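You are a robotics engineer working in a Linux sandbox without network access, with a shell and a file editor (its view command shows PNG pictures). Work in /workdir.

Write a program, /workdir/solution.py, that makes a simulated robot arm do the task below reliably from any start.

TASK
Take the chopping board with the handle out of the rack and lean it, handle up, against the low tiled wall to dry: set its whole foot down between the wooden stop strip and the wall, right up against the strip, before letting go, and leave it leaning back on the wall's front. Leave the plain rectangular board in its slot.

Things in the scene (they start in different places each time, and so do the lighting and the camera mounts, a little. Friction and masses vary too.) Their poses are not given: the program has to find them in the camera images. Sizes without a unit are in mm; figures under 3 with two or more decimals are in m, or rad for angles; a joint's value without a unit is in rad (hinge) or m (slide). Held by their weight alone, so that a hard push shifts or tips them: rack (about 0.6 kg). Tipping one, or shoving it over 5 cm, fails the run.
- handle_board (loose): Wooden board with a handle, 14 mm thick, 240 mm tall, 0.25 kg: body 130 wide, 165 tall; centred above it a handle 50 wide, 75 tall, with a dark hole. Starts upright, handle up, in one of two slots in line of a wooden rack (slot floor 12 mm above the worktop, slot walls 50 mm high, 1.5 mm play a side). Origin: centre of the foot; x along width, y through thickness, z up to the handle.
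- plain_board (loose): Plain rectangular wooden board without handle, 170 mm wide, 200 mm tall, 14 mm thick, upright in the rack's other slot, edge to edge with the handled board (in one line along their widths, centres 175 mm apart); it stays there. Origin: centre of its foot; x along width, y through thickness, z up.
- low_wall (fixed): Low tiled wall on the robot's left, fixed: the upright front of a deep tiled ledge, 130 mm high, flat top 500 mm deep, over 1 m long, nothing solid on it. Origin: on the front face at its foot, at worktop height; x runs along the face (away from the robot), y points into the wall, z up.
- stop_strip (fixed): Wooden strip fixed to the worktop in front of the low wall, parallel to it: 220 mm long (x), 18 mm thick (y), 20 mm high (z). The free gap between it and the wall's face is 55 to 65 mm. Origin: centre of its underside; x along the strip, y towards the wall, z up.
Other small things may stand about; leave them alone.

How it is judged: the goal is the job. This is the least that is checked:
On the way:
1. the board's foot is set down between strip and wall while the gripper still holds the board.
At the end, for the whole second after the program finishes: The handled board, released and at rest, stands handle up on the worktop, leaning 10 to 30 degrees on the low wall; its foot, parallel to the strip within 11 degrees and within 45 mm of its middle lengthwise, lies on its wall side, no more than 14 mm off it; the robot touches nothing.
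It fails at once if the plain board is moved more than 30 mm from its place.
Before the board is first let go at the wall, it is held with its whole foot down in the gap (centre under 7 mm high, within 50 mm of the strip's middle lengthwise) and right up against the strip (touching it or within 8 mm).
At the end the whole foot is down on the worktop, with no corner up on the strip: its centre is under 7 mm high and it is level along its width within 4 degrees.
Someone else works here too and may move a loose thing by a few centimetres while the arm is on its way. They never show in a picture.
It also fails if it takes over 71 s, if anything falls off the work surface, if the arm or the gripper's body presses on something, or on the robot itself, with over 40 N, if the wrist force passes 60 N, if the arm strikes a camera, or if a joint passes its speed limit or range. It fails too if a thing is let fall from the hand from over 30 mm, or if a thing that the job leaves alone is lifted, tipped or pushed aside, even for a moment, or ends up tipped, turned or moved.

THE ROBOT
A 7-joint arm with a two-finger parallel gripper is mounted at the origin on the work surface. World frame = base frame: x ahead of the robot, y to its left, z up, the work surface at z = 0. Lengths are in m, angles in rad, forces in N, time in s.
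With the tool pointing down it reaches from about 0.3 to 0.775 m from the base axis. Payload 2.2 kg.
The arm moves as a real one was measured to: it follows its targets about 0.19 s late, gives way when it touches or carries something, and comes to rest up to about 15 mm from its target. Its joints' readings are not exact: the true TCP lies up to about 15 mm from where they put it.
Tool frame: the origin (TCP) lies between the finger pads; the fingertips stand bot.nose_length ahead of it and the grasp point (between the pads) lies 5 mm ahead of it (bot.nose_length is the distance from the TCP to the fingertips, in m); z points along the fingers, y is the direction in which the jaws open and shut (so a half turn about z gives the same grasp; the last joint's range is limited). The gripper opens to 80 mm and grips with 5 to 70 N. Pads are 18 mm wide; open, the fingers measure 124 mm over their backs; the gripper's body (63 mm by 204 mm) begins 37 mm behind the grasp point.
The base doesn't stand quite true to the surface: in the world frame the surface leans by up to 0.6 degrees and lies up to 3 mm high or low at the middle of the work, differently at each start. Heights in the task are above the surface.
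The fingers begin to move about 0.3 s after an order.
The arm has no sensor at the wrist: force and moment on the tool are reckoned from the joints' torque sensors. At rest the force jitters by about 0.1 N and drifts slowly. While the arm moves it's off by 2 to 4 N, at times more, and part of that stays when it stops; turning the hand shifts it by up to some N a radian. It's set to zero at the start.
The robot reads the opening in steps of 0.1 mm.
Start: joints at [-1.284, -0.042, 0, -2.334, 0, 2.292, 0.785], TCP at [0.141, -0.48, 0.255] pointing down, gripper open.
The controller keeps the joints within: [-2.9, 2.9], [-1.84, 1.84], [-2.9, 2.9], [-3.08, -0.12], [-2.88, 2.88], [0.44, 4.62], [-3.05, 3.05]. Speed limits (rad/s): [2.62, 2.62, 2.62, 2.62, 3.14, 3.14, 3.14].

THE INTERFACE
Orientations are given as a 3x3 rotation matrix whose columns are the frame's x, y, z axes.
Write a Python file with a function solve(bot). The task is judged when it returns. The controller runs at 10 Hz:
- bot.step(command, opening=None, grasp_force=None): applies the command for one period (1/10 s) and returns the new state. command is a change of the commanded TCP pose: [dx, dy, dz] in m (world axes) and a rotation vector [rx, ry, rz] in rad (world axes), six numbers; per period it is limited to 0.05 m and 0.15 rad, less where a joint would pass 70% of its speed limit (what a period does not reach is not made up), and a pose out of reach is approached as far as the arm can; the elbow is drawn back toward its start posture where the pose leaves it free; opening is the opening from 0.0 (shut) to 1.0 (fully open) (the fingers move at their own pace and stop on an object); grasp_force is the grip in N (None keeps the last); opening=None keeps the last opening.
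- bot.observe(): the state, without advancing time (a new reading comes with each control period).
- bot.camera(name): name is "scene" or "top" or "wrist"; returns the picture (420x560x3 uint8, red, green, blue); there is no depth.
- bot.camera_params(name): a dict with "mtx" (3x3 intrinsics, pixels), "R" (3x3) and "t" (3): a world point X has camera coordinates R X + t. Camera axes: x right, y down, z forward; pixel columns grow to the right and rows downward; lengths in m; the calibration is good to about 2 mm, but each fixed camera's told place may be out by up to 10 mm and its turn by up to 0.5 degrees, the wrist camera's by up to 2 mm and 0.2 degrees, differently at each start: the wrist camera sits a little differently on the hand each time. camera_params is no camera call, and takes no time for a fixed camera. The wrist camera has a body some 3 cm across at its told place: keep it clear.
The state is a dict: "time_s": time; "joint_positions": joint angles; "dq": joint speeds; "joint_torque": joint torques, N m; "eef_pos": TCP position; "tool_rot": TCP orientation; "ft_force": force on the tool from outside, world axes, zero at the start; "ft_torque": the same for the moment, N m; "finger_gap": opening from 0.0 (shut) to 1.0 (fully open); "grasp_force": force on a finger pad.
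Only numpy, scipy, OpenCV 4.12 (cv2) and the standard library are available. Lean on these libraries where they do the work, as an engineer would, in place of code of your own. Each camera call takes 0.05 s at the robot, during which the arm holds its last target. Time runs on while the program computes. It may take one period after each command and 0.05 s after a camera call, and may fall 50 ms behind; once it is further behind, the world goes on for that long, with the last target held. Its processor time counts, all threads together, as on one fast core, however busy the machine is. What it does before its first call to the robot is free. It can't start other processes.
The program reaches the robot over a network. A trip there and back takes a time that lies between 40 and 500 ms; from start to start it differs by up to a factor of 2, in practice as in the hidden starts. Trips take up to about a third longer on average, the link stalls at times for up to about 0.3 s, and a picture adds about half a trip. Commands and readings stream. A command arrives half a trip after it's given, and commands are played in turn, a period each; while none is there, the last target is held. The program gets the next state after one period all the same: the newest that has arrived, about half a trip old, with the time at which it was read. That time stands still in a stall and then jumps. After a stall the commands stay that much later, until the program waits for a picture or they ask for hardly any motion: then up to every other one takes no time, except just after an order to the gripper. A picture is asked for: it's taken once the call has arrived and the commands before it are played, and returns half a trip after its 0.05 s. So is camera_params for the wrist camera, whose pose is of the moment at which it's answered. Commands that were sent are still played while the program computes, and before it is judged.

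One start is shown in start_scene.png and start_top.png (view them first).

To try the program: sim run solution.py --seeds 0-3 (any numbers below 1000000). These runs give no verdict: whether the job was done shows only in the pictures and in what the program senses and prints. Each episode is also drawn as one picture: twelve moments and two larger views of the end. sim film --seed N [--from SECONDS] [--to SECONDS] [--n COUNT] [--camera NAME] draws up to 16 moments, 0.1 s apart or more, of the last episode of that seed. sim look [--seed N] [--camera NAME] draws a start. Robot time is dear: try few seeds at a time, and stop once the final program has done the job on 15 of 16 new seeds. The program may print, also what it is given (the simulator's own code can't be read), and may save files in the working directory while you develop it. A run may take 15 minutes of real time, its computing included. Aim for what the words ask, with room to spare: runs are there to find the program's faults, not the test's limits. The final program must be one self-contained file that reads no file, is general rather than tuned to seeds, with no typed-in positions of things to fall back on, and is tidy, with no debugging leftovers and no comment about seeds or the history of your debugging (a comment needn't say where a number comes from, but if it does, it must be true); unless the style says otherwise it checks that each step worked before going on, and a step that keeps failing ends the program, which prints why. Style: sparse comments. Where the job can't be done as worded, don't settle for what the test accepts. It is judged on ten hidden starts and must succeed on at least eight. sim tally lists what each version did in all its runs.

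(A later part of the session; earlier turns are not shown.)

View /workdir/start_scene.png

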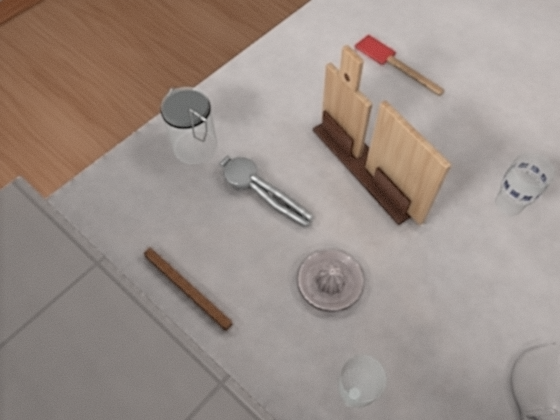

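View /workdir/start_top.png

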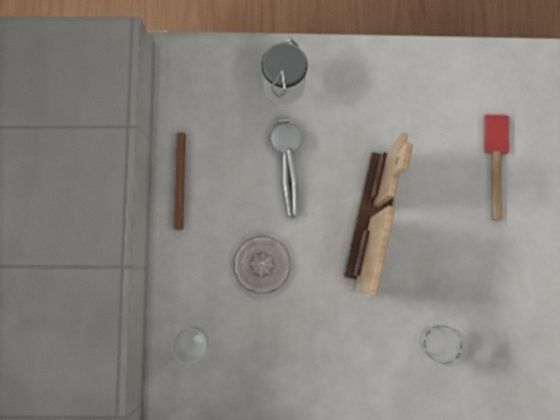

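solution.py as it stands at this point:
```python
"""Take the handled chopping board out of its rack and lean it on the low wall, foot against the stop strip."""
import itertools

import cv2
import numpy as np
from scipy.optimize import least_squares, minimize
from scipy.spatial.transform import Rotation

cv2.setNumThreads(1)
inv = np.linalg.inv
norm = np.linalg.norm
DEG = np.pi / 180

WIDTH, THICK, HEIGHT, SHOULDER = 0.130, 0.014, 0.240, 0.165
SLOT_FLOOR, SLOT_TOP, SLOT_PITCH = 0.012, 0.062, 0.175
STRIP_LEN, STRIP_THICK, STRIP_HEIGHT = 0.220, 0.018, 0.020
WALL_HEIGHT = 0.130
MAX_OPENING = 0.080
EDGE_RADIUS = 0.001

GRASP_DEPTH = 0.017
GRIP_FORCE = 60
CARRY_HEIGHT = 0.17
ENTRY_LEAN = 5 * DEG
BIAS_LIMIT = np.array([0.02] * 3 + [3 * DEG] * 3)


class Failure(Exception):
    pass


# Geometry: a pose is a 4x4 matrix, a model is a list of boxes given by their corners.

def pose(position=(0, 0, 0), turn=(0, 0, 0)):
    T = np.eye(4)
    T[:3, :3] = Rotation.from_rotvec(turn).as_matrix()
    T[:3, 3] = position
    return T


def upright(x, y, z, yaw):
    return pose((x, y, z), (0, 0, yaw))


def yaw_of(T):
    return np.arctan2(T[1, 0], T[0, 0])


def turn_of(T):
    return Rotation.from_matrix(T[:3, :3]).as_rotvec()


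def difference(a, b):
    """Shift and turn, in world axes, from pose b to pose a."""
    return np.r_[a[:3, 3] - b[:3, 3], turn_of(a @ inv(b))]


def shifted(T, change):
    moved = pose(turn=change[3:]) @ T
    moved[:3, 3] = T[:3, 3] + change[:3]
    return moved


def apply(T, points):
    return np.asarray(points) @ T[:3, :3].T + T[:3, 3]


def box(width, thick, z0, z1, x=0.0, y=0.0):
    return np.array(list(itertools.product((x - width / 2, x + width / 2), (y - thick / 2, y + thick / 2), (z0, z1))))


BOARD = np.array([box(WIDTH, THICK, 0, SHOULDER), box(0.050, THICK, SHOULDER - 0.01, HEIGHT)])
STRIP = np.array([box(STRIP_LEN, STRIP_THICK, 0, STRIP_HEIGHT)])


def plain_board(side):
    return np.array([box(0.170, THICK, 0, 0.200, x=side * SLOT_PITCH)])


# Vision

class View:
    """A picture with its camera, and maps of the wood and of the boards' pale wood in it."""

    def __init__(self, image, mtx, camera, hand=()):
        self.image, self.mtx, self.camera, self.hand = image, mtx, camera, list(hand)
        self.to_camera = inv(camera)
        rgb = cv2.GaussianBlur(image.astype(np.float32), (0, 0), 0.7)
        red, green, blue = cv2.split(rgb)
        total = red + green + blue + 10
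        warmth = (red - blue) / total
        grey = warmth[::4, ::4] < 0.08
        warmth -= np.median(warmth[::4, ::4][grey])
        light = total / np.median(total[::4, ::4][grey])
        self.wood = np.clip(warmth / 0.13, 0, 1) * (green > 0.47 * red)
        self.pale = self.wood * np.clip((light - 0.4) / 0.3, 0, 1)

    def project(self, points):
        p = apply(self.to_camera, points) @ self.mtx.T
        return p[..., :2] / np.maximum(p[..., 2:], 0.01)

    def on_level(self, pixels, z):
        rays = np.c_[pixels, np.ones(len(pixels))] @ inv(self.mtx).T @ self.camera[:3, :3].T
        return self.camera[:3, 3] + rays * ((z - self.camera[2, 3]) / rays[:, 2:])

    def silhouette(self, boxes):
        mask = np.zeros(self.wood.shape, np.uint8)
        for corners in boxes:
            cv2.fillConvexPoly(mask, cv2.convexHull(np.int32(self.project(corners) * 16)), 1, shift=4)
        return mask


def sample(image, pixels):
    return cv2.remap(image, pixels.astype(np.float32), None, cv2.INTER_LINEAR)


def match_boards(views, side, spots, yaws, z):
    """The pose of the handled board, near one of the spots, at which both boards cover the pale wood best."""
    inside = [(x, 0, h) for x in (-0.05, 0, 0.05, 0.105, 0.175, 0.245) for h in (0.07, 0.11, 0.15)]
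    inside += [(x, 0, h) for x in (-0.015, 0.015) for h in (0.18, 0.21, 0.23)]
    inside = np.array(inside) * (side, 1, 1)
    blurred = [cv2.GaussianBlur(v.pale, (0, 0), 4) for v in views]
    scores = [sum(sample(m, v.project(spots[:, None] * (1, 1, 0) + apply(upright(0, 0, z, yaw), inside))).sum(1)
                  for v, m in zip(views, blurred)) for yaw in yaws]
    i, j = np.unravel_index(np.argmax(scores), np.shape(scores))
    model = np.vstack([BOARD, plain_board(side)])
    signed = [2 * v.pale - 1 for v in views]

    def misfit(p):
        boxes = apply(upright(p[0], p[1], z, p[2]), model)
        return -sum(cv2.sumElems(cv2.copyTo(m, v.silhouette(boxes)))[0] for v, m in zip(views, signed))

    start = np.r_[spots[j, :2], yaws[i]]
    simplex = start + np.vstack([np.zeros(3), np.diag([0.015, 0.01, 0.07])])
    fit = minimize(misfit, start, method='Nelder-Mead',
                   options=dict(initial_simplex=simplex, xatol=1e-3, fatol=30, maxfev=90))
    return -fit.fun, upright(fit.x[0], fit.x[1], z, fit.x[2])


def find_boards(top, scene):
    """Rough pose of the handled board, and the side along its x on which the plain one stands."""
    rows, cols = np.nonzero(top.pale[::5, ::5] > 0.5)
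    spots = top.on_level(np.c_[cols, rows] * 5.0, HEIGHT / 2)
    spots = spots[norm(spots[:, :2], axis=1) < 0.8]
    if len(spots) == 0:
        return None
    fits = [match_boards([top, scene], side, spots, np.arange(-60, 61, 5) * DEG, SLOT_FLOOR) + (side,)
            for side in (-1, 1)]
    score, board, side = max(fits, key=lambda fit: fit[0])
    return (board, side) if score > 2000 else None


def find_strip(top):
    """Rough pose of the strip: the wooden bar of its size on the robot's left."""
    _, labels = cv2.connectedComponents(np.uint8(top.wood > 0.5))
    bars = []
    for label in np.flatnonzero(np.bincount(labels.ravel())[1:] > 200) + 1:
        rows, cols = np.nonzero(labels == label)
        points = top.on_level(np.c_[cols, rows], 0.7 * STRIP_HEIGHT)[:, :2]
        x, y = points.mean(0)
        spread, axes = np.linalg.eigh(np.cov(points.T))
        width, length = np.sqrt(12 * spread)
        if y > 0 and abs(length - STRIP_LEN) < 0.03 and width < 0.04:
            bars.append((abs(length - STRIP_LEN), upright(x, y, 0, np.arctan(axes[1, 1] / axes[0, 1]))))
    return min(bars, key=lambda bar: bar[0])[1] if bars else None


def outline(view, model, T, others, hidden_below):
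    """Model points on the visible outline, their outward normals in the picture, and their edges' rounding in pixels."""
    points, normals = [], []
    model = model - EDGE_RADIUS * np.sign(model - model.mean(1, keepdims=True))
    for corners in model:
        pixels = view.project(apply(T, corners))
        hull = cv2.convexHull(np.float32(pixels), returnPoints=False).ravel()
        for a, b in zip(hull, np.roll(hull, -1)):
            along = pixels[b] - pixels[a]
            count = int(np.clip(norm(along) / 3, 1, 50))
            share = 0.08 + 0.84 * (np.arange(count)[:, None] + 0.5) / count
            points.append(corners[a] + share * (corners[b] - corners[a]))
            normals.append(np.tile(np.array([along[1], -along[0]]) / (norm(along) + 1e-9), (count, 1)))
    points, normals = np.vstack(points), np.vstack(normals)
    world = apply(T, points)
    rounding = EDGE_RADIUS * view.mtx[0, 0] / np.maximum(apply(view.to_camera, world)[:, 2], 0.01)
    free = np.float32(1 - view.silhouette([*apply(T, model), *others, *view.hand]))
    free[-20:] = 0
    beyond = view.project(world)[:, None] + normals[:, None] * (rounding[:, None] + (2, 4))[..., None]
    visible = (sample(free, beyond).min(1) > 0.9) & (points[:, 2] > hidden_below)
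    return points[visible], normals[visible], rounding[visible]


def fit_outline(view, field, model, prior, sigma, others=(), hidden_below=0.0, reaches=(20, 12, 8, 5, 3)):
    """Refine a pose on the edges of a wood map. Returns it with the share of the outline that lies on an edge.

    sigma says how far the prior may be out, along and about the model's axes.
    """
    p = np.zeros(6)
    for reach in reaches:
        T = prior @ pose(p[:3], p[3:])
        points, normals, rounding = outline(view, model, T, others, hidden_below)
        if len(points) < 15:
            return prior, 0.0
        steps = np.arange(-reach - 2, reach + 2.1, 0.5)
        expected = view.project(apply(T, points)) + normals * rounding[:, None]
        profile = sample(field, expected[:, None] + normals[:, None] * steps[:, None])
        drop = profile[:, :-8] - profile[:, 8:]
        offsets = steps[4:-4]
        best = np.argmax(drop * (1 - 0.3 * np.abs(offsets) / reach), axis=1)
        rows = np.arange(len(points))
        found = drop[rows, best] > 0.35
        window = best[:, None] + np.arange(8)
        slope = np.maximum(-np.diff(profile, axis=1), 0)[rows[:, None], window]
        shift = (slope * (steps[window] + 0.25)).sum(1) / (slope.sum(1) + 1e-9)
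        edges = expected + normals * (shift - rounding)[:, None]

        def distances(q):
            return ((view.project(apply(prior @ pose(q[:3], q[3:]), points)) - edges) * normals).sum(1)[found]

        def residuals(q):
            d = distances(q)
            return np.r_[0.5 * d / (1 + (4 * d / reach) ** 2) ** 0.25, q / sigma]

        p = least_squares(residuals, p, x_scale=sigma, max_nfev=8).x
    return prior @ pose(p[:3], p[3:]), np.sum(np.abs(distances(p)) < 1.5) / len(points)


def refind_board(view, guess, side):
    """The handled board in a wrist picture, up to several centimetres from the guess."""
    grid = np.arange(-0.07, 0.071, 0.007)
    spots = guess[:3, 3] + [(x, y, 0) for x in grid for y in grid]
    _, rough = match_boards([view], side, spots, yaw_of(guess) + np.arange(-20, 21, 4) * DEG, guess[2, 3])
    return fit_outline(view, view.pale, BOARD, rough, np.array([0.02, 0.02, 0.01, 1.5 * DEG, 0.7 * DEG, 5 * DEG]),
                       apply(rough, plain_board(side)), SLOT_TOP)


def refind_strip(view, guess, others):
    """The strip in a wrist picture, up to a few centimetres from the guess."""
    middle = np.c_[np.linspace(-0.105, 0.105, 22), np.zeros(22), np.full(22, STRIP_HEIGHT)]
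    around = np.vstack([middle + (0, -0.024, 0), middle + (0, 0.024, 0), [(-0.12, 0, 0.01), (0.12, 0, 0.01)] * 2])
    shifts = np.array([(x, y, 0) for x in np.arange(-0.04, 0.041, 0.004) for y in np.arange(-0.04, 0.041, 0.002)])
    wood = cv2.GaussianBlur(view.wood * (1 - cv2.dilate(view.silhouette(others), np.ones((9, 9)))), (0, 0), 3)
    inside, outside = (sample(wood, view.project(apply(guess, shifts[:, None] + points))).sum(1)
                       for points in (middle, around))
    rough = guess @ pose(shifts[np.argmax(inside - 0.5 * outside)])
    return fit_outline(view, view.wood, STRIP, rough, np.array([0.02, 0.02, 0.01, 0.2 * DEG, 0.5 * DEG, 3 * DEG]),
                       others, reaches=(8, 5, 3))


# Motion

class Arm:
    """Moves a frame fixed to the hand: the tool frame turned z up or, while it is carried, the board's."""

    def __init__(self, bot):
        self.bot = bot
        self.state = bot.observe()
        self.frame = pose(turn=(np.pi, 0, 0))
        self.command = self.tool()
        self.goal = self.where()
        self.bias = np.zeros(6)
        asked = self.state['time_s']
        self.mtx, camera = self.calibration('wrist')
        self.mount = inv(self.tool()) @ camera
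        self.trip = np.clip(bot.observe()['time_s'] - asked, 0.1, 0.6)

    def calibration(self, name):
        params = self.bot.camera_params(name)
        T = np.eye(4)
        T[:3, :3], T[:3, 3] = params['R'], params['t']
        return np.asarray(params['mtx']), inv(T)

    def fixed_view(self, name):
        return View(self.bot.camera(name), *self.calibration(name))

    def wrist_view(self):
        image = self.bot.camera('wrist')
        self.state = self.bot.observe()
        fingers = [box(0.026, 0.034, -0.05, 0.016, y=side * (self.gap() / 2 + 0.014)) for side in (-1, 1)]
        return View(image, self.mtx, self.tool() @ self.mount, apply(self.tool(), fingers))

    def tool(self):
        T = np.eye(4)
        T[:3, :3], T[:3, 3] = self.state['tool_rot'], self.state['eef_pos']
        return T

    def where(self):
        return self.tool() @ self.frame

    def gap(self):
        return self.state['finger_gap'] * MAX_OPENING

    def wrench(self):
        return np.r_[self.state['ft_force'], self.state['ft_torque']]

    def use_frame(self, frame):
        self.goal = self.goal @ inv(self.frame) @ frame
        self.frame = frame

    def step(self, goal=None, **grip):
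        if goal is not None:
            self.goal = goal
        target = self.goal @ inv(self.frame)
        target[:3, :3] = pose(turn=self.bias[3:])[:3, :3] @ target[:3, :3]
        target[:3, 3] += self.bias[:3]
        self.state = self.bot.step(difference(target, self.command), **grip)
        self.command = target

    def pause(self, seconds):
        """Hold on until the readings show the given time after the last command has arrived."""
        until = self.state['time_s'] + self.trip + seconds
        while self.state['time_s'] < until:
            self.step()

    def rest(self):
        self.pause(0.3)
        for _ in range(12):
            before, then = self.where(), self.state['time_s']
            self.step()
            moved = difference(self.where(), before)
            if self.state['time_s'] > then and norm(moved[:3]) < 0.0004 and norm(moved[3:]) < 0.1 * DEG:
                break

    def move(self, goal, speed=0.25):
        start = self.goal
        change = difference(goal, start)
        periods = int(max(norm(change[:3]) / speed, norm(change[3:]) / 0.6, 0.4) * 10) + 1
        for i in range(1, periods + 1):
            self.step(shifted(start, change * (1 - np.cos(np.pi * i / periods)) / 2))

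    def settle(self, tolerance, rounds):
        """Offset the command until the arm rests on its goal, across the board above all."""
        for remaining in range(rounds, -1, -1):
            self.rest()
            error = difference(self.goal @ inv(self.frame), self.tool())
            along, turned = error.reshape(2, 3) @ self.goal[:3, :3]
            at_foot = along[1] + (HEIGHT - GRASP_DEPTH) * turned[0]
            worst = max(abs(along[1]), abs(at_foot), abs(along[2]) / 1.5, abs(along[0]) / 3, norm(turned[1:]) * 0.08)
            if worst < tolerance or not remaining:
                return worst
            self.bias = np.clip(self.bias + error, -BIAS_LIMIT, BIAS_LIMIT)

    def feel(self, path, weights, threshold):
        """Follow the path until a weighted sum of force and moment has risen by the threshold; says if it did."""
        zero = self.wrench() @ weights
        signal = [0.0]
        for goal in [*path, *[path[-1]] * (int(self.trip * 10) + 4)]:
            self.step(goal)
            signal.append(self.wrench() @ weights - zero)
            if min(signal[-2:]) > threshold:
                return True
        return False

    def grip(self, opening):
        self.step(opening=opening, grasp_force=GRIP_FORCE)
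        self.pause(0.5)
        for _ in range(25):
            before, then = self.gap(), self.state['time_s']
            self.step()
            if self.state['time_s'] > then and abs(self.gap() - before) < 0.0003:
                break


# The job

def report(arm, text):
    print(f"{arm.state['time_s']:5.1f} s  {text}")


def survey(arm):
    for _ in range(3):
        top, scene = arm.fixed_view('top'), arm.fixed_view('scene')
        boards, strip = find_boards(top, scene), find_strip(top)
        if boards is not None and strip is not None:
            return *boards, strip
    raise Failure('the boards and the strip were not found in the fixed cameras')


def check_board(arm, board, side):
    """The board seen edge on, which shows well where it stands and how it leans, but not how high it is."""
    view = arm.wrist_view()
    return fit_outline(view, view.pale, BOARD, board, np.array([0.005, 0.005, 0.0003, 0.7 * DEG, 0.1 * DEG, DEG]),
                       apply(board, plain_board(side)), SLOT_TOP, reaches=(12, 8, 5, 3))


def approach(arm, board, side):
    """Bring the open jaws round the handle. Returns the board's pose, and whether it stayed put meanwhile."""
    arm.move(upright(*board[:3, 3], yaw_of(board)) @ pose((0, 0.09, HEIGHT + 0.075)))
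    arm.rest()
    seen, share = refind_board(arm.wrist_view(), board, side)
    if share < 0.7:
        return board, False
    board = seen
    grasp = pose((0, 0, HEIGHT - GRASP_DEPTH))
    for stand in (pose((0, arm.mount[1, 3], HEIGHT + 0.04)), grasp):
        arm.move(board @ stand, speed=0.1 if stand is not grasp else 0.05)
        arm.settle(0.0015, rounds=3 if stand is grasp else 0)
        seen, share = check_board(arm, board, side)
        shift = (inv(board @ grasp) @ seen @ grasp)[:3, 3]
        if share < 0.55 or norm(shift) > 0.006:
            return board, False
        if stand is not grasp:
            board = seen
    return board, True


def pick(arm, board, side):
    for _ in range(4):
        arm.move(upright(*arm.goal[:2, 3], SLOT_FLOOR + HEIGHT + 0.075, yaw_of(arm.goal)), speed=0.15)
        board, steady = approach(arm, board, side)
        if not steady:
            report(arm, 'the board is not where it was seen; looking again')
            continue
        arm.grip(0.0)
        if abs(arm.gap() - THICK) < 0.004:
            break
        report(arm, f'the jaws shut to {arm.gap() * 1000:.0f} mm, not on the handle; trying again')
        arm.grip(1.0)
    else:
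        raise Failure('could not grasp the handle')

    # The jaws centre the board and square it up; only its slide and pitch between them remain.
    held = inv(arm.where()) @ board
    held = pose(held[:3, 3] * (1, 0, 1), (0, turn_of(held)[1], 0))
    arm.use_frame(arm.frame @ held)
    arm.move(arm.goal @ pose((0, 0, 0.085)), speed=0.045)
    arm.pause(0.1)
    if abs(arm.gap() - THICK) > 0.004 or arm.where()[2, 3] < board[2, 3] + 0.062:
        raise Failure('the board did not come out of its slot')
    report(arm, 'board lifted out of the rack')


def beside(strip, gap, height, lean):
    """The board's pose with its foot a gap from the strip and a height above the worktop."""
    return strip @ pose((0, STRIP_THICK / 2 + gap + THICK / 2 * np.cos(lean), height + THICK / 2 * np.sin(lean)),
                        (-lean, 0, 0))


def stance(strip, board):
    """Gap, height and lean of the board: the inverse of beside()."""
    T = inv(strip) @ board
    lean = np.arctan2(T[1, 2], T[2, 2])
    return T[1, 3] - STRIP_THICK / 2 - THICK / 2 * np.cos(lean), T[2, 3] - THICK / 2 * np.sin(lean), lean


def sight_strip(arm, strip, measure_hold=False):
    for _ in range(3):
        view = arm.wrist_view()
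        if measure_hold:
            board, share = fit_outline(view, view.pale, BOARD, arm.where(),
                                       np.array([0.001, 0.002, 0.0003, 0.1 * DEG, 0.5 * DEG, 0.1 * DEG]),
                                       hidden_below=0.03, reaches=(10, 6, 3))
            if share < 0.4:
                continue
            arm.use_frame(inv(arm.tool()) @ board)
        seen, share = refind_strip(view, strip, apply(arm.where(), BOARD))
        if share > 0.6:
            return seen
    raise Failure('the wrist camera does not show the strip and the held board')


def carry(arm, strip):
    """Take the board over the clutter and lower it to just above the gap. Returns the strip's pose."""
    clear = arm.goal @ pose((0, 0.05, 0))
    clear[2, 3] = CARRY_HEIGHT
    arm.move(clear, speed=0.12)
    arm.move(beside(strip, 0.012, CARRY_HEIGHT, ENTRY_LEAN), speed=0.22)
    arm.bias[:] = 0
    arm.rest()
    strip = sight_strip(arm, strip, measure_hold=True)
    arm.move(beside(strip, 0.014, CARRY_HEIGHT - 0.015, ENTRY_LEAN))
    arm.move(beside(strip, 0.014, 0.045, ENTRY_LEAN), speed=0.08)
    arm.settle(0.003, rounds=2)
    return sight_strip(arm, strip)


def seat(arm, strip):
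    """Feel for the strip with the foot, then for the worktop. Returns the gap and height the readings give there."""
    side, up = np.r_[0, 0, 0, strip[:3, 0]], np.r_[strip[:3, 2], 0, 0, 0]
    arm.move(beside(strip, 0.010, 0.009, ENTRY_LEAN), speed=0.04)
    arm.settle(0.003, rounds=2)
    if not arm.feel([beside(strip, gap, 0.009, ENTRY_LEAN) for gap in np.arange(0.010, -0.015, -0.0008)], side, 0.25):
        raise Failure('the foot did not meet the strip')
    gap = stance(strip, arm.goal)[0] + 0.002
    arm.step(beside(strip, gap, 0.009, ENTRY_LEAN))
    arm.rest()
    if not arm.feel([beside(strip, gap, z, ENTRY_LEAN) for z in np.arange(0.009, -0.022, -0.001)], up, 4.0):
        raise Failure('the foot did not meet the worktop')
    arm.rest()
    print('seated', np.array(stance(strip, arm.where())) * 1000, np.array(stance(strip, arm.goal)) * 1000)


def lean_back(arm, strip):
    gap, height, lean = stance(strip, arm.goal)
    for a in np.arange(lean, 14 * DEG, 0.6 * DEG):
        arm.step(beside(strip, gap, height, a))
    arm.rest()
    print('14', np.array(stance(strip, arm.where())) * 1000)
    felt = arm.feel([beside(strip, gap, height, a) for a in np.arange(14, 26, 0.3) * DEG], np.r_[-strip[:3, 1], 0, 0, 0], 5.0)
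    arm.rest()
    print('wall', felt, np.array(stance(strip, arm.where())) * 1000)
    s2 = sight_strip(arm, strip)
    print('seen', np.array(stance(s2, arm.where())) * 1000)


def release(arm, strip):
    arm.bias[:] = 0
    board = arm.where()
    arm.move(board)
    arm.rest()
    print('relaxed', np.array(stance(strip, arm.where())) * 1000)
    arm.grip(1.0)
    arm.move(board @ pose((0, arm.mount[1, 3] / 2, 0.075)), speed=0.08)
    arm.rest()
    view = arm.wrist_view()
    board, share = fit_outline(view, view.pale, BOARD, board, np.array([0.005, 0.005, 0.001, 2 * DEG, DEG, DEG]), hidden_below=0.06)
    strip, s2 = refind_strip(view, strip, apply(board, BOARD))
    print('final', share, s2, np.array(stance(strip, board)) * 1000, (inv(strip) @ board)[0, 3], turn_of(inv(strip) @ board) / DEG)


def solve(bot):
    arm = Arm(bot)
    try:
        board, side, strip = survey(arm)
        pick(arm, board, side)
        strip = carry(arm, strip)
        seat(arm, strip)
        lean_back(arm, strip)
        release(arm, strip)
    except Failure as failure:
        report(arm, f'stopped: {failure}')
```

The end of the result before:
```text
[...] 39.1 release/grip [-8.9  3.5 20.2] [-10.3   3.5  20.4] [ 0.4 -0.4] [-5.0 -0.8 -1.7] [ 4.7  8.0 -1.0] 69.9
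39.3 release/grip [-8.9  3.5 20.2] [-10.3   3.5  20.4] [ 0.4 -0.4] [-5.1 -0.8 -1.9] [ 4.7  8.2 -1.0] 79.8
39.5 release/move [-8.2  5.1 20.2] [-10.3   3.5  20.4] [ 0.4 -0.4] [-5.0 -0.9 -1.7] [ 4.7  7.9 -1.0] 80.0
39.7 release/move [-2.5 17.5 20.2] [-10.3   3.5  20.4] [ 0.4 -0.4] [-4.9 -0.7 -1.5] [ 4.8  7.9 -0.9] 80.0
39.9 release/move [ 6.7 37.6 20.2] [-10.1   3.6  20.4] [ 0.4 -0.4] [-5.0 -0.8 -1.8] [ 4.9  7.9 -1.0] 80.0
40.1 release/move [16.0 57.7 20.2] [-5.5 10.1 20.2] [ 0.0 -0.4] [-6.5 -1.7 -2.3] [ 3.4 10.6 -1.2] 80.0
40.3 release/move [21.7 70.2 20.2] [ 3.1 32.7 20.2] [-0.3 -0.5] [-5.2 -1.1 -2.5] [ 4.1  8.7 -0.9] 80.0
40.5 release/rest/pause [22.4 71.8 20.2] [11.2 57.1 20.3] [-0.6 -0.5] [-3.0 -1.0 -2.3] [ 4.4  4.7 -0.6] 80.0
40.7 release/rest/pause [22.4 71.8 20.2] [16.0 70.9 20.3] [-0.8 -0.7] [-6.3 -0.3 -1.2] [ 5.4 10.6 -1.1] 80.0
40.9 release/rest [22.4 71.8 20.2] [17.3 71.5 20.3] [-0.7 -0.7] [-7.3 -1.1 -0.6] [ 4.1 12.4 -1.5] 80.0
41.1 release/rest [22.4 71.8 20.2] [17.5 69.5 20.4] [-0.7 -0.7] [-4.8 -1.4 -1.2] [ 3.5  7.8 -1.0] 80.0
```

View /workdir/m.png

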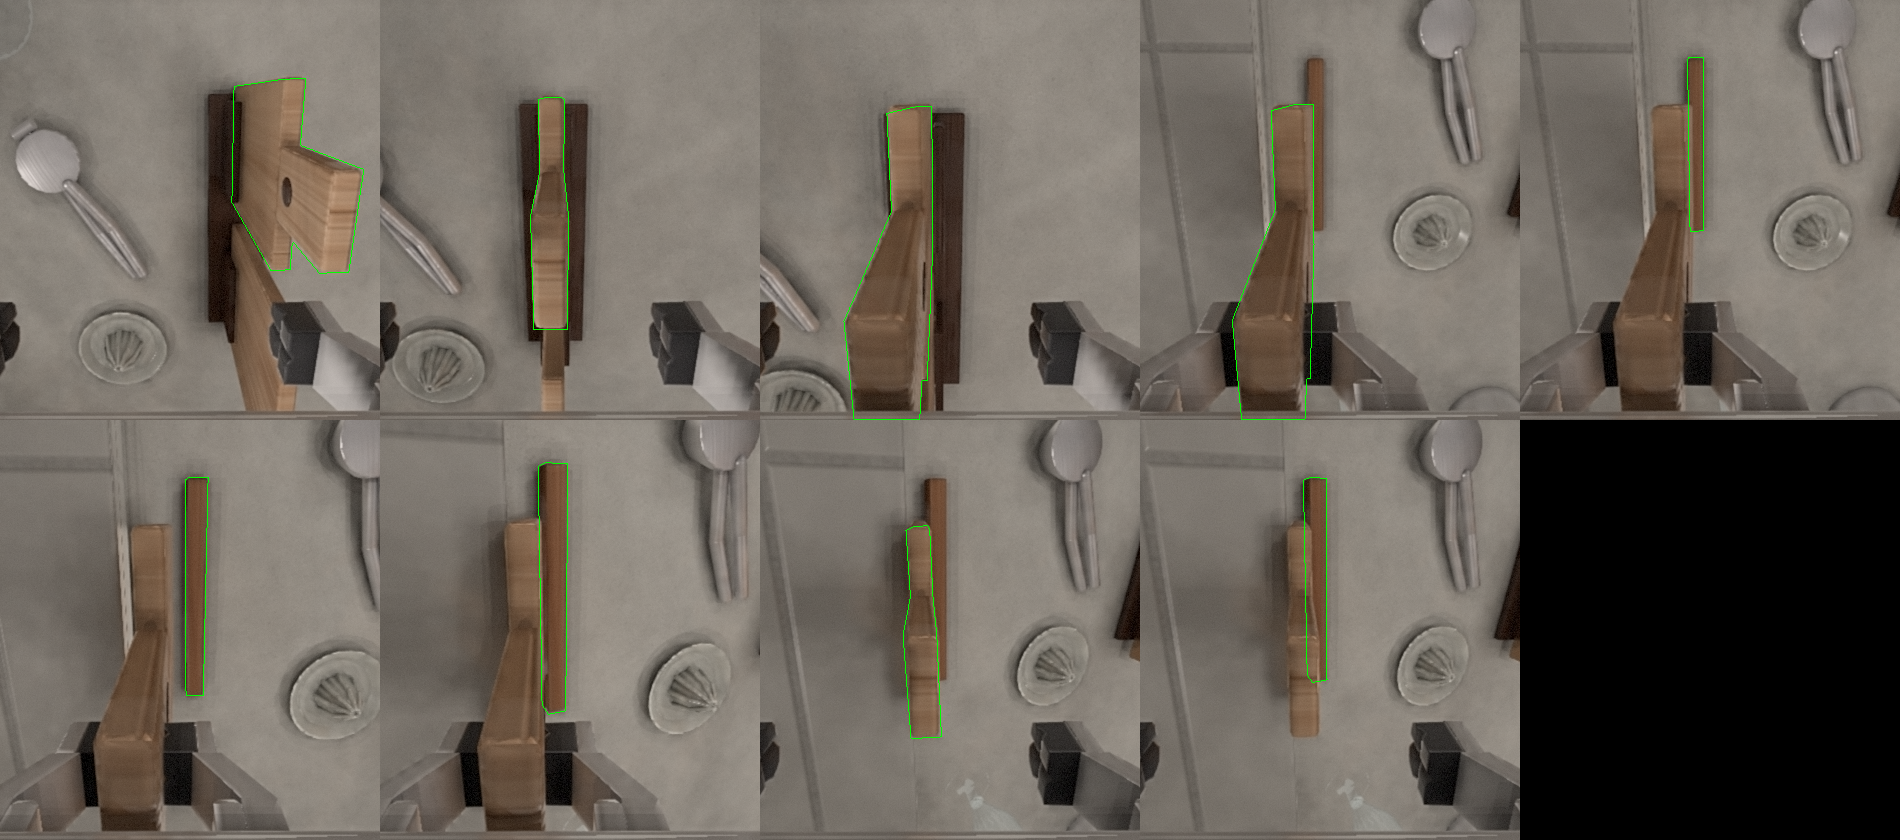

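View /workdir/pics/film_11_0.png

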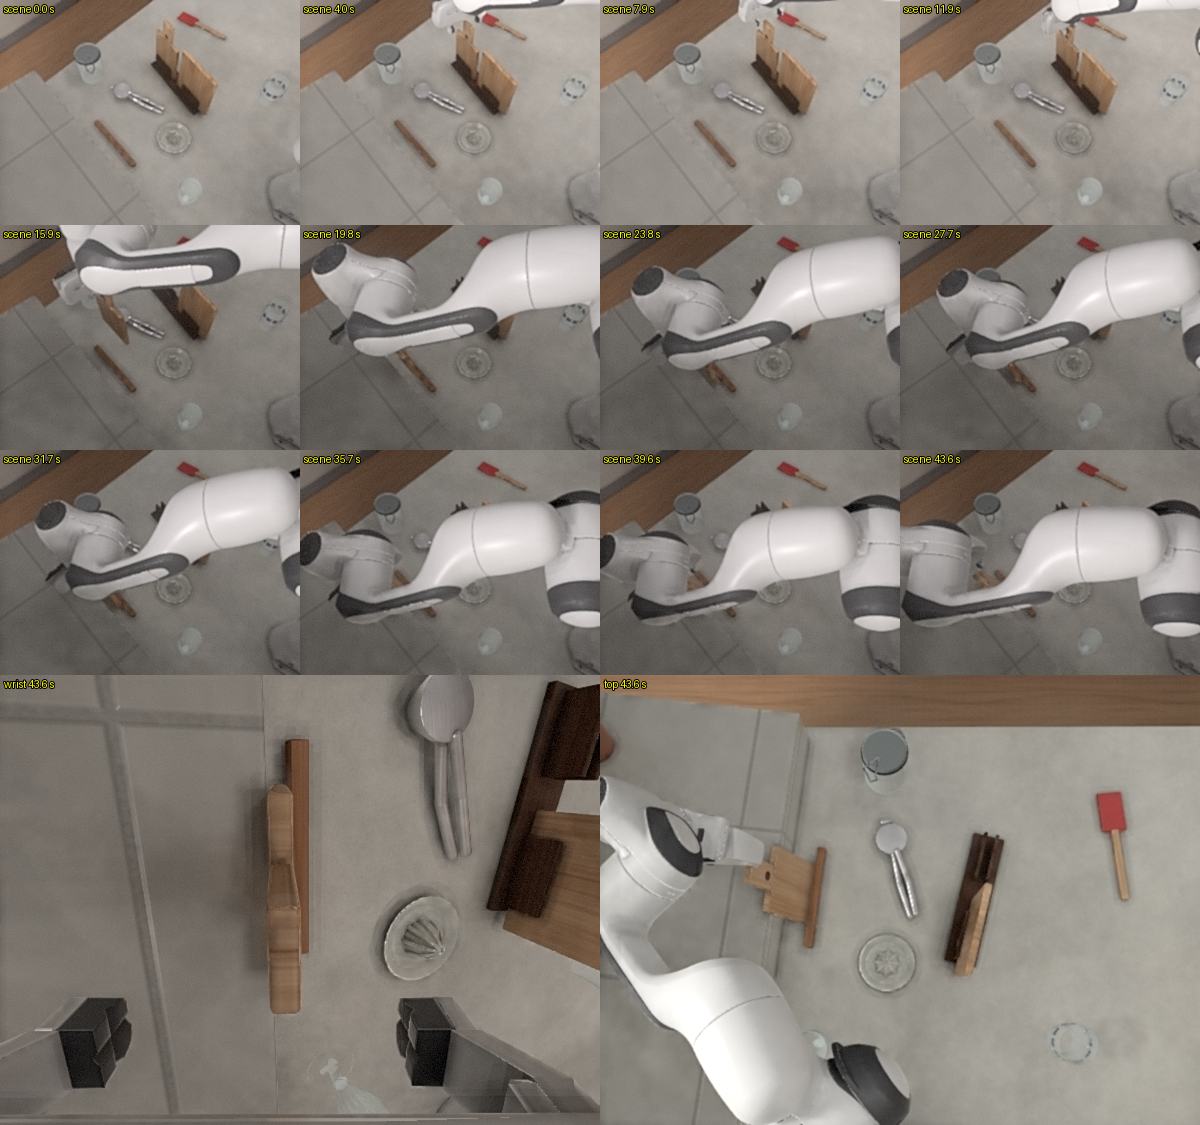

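```bash
cd /workdir; python3 - <<'E'
s=open('solution.py').read()
a=s.index("    def feel(self"); b=s.index("    def grip(self")
s=s[:a]+s[b:]
s=s.replace('''    def wrench(self):
        return np.r_[self.state['ft_force'], self.state['ft_torque']]
''','''    def force(self, direction, periods=3):
        return np.mean(self.forces[-periods:], axis=0) @ direction
''')
s=s.replace('''        self.bias = np.zeros(6)
''','''        self.bias = np.zeros(6)
        self.forces = [self.state['ft_force']]
''')
s=s.replace('''        self.command = target
''','''        self.command = target
        self.forces.append(self.state['ft_force'])
''')
s=s.replace("CARRY_HEIGHT = 0.17","CARRY_HEIGHT = WALL_HEIGHT + 0.05").replace("ENTRY_LEAN = 5 * DEG","ENTRY_LEAN = 5 * DEG\nSEAT_LEAN = 10 * DEG")
a=s.index("def carry(")
s=s[:a]+'''def carry(arm, strip):
    """Take the board over the clutter to above the gap. Returns the strip's pose as the wrist camera sees it."""
    clear = arm.goal @ pose((0, 0.05, 0))
    clear[2, 3] = CARRY_HEIGHT - 0.01
    arm.move(clear, speed=0.1)
    arm.bias[:] = 0
    arm.move(beside(strip, 0.022, CARRY_HEIGHT, 0), speed=0.18)
    arm.rest()
    strip = sight_strip(arm, strip, measure_hold=True)
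    arm.move(beside(strip, 0.008, CARRY_HEIGHT - 0.02, ENTRY_LEAN), speed=0.05)
    return strip


def seat(arm, strip):
    """Lower the foot into the gap, swing it against the strip and press it on the worktop. Says if it stands there."""
    up = strip[:3, 2]
    gap, height, lean = 0.009, 0.010, SEAT_LEAN
    arm.move(beside(strip, gap, 0.030, lean), speed=0.04)
    arm.move(beside(strip, gap, height, lean), speed=0.03)
    arm.settle(0.003, rounds=2)
    if stance(strip, arm.where())[1] > STRIP_HEIGHT - 0.004:
        return False

    while stance(strip, arm.where())[0] > 0 and gap > -0.018:
        gap -= 0.0007
        lean += 0.0004 / HEIGHT
        arm.step(beside(strip, gap, height, lean))
    arm.rest()

    free = arm.force(up, periods=30)
    while arm.force(up) - free < 3.5 or stance(strip, arm.where())[1] > 0.006:
        if height < -0.022 or arm.force(up) - free > 15:
            return False
        height -= 0.0008
        arm.step(beside(strip, gap, height, lean))
    arm.rest()
    print('seated', np.array(stance(strip, arm.where())) * [1000,1000,1/DEG], gap, height, arm.force(up) - free)
    return stance(strip, arm.where())[0] < 0.004 and arm.force(up) - free > 2


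def lean_back(arm, strip):
    """Tip the board about its foot until the wall pushes back. Says if it then stands as it should."""
    off_wall = -strip[:3, 1]
    gap, height, lean = stance(strip, arm.goal)
    floor = stance(strip, arm.where())[1]
    free = arm.force(off_wall, periods=25)
    while True:
        now_gap, _, now_lean = stance(strip, arm.where())
        if now_lean < 14 * DEG:
            free += 0.1 * (arm.force(off_wall) - free)
        elif arm.force(off_wall) - free > 3.5:
            break
        if lean > 30 * DEG:
            return False
        # The wrist lags in turning, which would drag the foot off the strip.
        gap -= np.clip(0.15 * (now_gap + 0.001), 0, 0.0005)
        lean += 0.25 * DEG
        arm.step(beside(strip, gap, height, lean))
    arm.step(beside(strip, gap, height, lean - DEG))
    arm.rest()
    gap, height, lean = stance(strip, arm.where())
    print('wall', np.array(stance(strip, arm.where())) * [1000,1000,1/DEG], arm.force(off_wall) - free)
    return gap < 0.003 and height < floor + 0.004 and abs(arm.gap() - THICK) < 0.004


def place(arm, strip):
    for _ in range(3):
        arm.move(beside(strip, 0.008, 0.05, ENTRY_LEAN), speed=0.06)
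        arm.settle(0.004, rounds=2)
        strip = sight_strip(arm, strip)
        if seat(arm, strip) and lean_back(arm, strip):
            report(arm, 'foot down against the strip, board on the wall')
            return strip
        report(arm, 'the board did not seat; lifting it again')
        arm.move(beside(strip, 0.004, 0.015, SEAT_LEAN), speed=0.02)
    raise Failure('could not stand the board against the strip')


def release(arm, strip):
    """Let go, draw back along the board, and look at how it stands."""
    board = arm.where()
    arm.grip(1.0)
    if arm.gap() < 0.06:
        raise Failure('the jaws did not open')
    arm.bias[:] = 0
    arm.move(board @ pose((0, 0, 0.065)), speed=0.06)
    arm.use_frame(TOOL_UP)
    arm.move(strip @ pose((0, 0.03, HEIGHT + 0.08)), speed=0.1)
    arm.rest()
    view = arm.wrist_view()
    board, share = fit_outline(view, view.pale, BOARD, beside(strip, 0, 0, stance(strip, board)[2]),
                               np.array([0.01, 0.005, 0.002, 2 * DEG, DEG, DEG]), hidden_below=0.03)
    strip, _ = refind_strip(view, strip, apply(board, BOARD))
    gap, _, lean = stance(strip, board)
    if share < 0.5 or gap > 0.01 or not 12 * DEG < lean < 28 * DEG:
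        raise Failure('the board was let go, but is not seen standing as it should')
    report(arm, f'done: the board leans {lean / DEG:.0f} degrees, its foot {gap * 1000:.0f} mm from the strip')
    print('final', np.array(stance(strip, board)) * [1000,1000,1/DEG], (inv(strip) @ board)[0, 3]*1000, turn_of(inv(strip) @ board) / DEG)


def solve(bot):
    arm = Arm(bot)
    try:
        board, side, strip = survey(arm)
        pick(arm, board, side)
        strip = place(arm, carry(arm, strip))
        release(arm, strip)
    except Failure as failure:
        report(arm, f'stopped: {failure}')
'''
s=s.replace("self.frame = pose(turn=(np.pi, 0, 0))","self.frame = TOOL_UP").replace("BOARD = np.array([box(W","TOOL_UP = pose(turn=(np.pi, 0, 0))\nBOARD = np.array([box(W")
open('solution.py','w').write(s)
E
cat solution.py wrap.py > dev.py; sim run dev.py --seeds 1-3
```

```text
seed 1: stopped at 71.00 s: out of time (71.0 s, 0.15 s of it while the program computed)
  peaks (forces smoothed over 0.04 s; joint_speed as a share of its limit): {'wrist_N': 18.81, 'joint_speed': 0.19}
  printed:
       fit   4.7 board 0.84 [ 468.7 -254.    17.1] [-0.7 -0.7  1.9] top [ 466.  -251.5  237.1]
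       fit   6.9 board 0.80 [ 467.5 -254.7   17.1] [-1.  -0.7  1.6] top [ 464.8 -250.9  237. ]
       fit   9.6 board 0.85 [ 465.1 -252.7   17. ] [-0.8 -0.7  1.4] top [ 462.3 -249.7  237. ]
     13.1 s  board lifted out of the rack
       fit  18.5 board 0.76 [465.  371.8 170.7] [ 0.1 -0.3  6.4] top [463.8 371.2 390.7]
       fit  18.5 strip 1.00 [495.7 326.    0.5] [-0.   0.   6.1] top [495.7 326.    0.5]
       fit  22.8 strip 1.00 [493.3 326.8  -3. ] [-0.   0.   6.1] top [493.3 326.8  -3. ]
     32.7 s  the board did not seat; lifting it again
       fit  37.8 strip 0.96 [492.4 326.9  -1.4] [-0.1  0.1  6.3] top [492.4 326.9  -1.4]
    seated [ 0.1  5.9 11.8] -0.014799999999999994 -0.020399999999999998 14.851016359900516
    wall [-15.7  11.1  24.5] 5.475828953540421
     55.0 s  the board did not seat; lifting it again
       fit  59.2 strip 1.00 [492.6 327.3  -3.7] [-0.1  0.1  6.2] top [492.6 327.3  -3.7]
     68.5 s  the board did not seat; lifting it again
     70.6 s  stopped: could not stand the board against the strip
    end 70.625 trip 0.1
    d/r_82384.pk
seed 2: ran (45.32 s, 0.12 s of it while the program computed)
  peaks (forces smoothed over 0.04 s; joint_speed as a share of its limit): {'wrist_N': 12.51, 'joint_speed': 0.24}
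  printed:
       fit   6.0 board 0.95 [ 623.8 -160.5   12.2] [ 0.2 -1.5 -9.6] top [ 618.2 -160.7  232.1]
       fit   8.0 board 0.91 [ 621.1 -164.7   12.2] [-1.3 -1.3 -8.6] top [ 616.3 -159.5  232.1]
       fit  11.1 board 0.82 [ 619.3 -161.3   12.1] [-1.  -1.4 -9.2] top [ 614.4 -157.1  232. ]
     14.7 s  board lifted out of the rack
       fit  19.5 board 0.71 [529.  295.9 170.7] [-0.6 -1.  -5.3] top [525.2 298.3 390.6]
       fit  19.5 strip 1.00 [530.6 261.    6.3] [ 0.  -0.  -5.8] top [530.6 261.    6.3]
       fit  23.8 strip 0.99 [528.2 262.1   4.2] [ 0.1 -0.1 -5.7] top [528.2 262.1   4.2]
    seated [-1.3 -0.4 11.6] -0.0085 -0.014800000000000006 5.922508652522184
    wall [-10.8   2.   21.5] 5.205084825993141
     37.9 s  foot down against the strip, board on the wall
       fit  43.1 board 0.98 [534.2 276.4   4.8] [-18.8  -0.9  -6.3] top [534.9 347.3 213.1]
       fit  43.1 strip 0.92 [528.5 261.8   5.2] [ 0.1 -0.1 -5.7] top [528.5 261.8   5.2]
     43.1 s  done: the board leans 19 degrees, its foot -0 mm from the strip
    final [-0.5 -2.7 18.8] 4.262500680812242 [-18.8  -1.7  -0.7]
    end 43.1 trip 0.1167
    d/r_98187.pk
seed 3: ran (45.98 s, 0.09 s of it while the program computed)
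  peaks (forces smoothed over 0.04 s; joint_speed as a share of its limit): {'wrist_N': 9.68, 'joint_speed': 0.32}
  printed:
       fit   5.4 board 0.90 [ 440.6 -111.5    9.8] [-0.2 -1.9  0.3] top [ 433.1 -110.6  229.7]
       fit   7.4 board 0.95 [ 439.3 -112.3    9.8] [-0.7 -1.9 -0.1] top [ 431.8 -109.6  229.7]
       fit  10.5 board 0.84 [ 436.2 -109.6    9.7] [-0.6 -1.9 -0.2] top [ 428.7 -107.3  229.6]
     14.1 s  board lifted out of the rack
       fit  19.5 board 0.90 [563.5 341.1 170.6] [-0.7 -0.9  2.4] top [560.1 343.6 390.5]
       fit  19.5 strip 1.00 [579.  317.8   2.6] [ 0.  -0.   2.6] top [579.  317.8   2.6]
       fit  23.9 strip 1.00 [576.3 318.2   1.7] [ 0.  -0.   2.3] top [576.3 318.2   1.7]
    seated [-1.2  2.5 11.7] -0.009899999999999999 -0.009200000000000003 5.708145074493084
    wall [-8.5  4.7 22.3] 5.40594301424577
     38.4 s  foot down against the strip, board on the wall
       fit  43.8 board 0.99 [587.7 332.7   4.7] [-20.5  -3.1   1.8] top [574.7 409.4 210.5]
       fit  43.8 strip 0.99 [576.8 318.    1.2] [ 0.  -0.   2.6] top [576.8 318.    1.2]
     43.8 s  done: the board leans 21 degrees, its foot -1 mm from the strip
    final [-1.4  1.1 20.6] 11.59114048111276 [-20.6  -2.6  -0.8]
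    end 43.75 trip 0.125
    d/r_85950.pk
seed 1 drawn, picture: /workdir/pics/film_14_1.png
seed 2 drawn, picture: /workdir/pics/film_14_2.png
seed 3 drawn, picture: /workdir/pics/film_14_3.png
3 run
```

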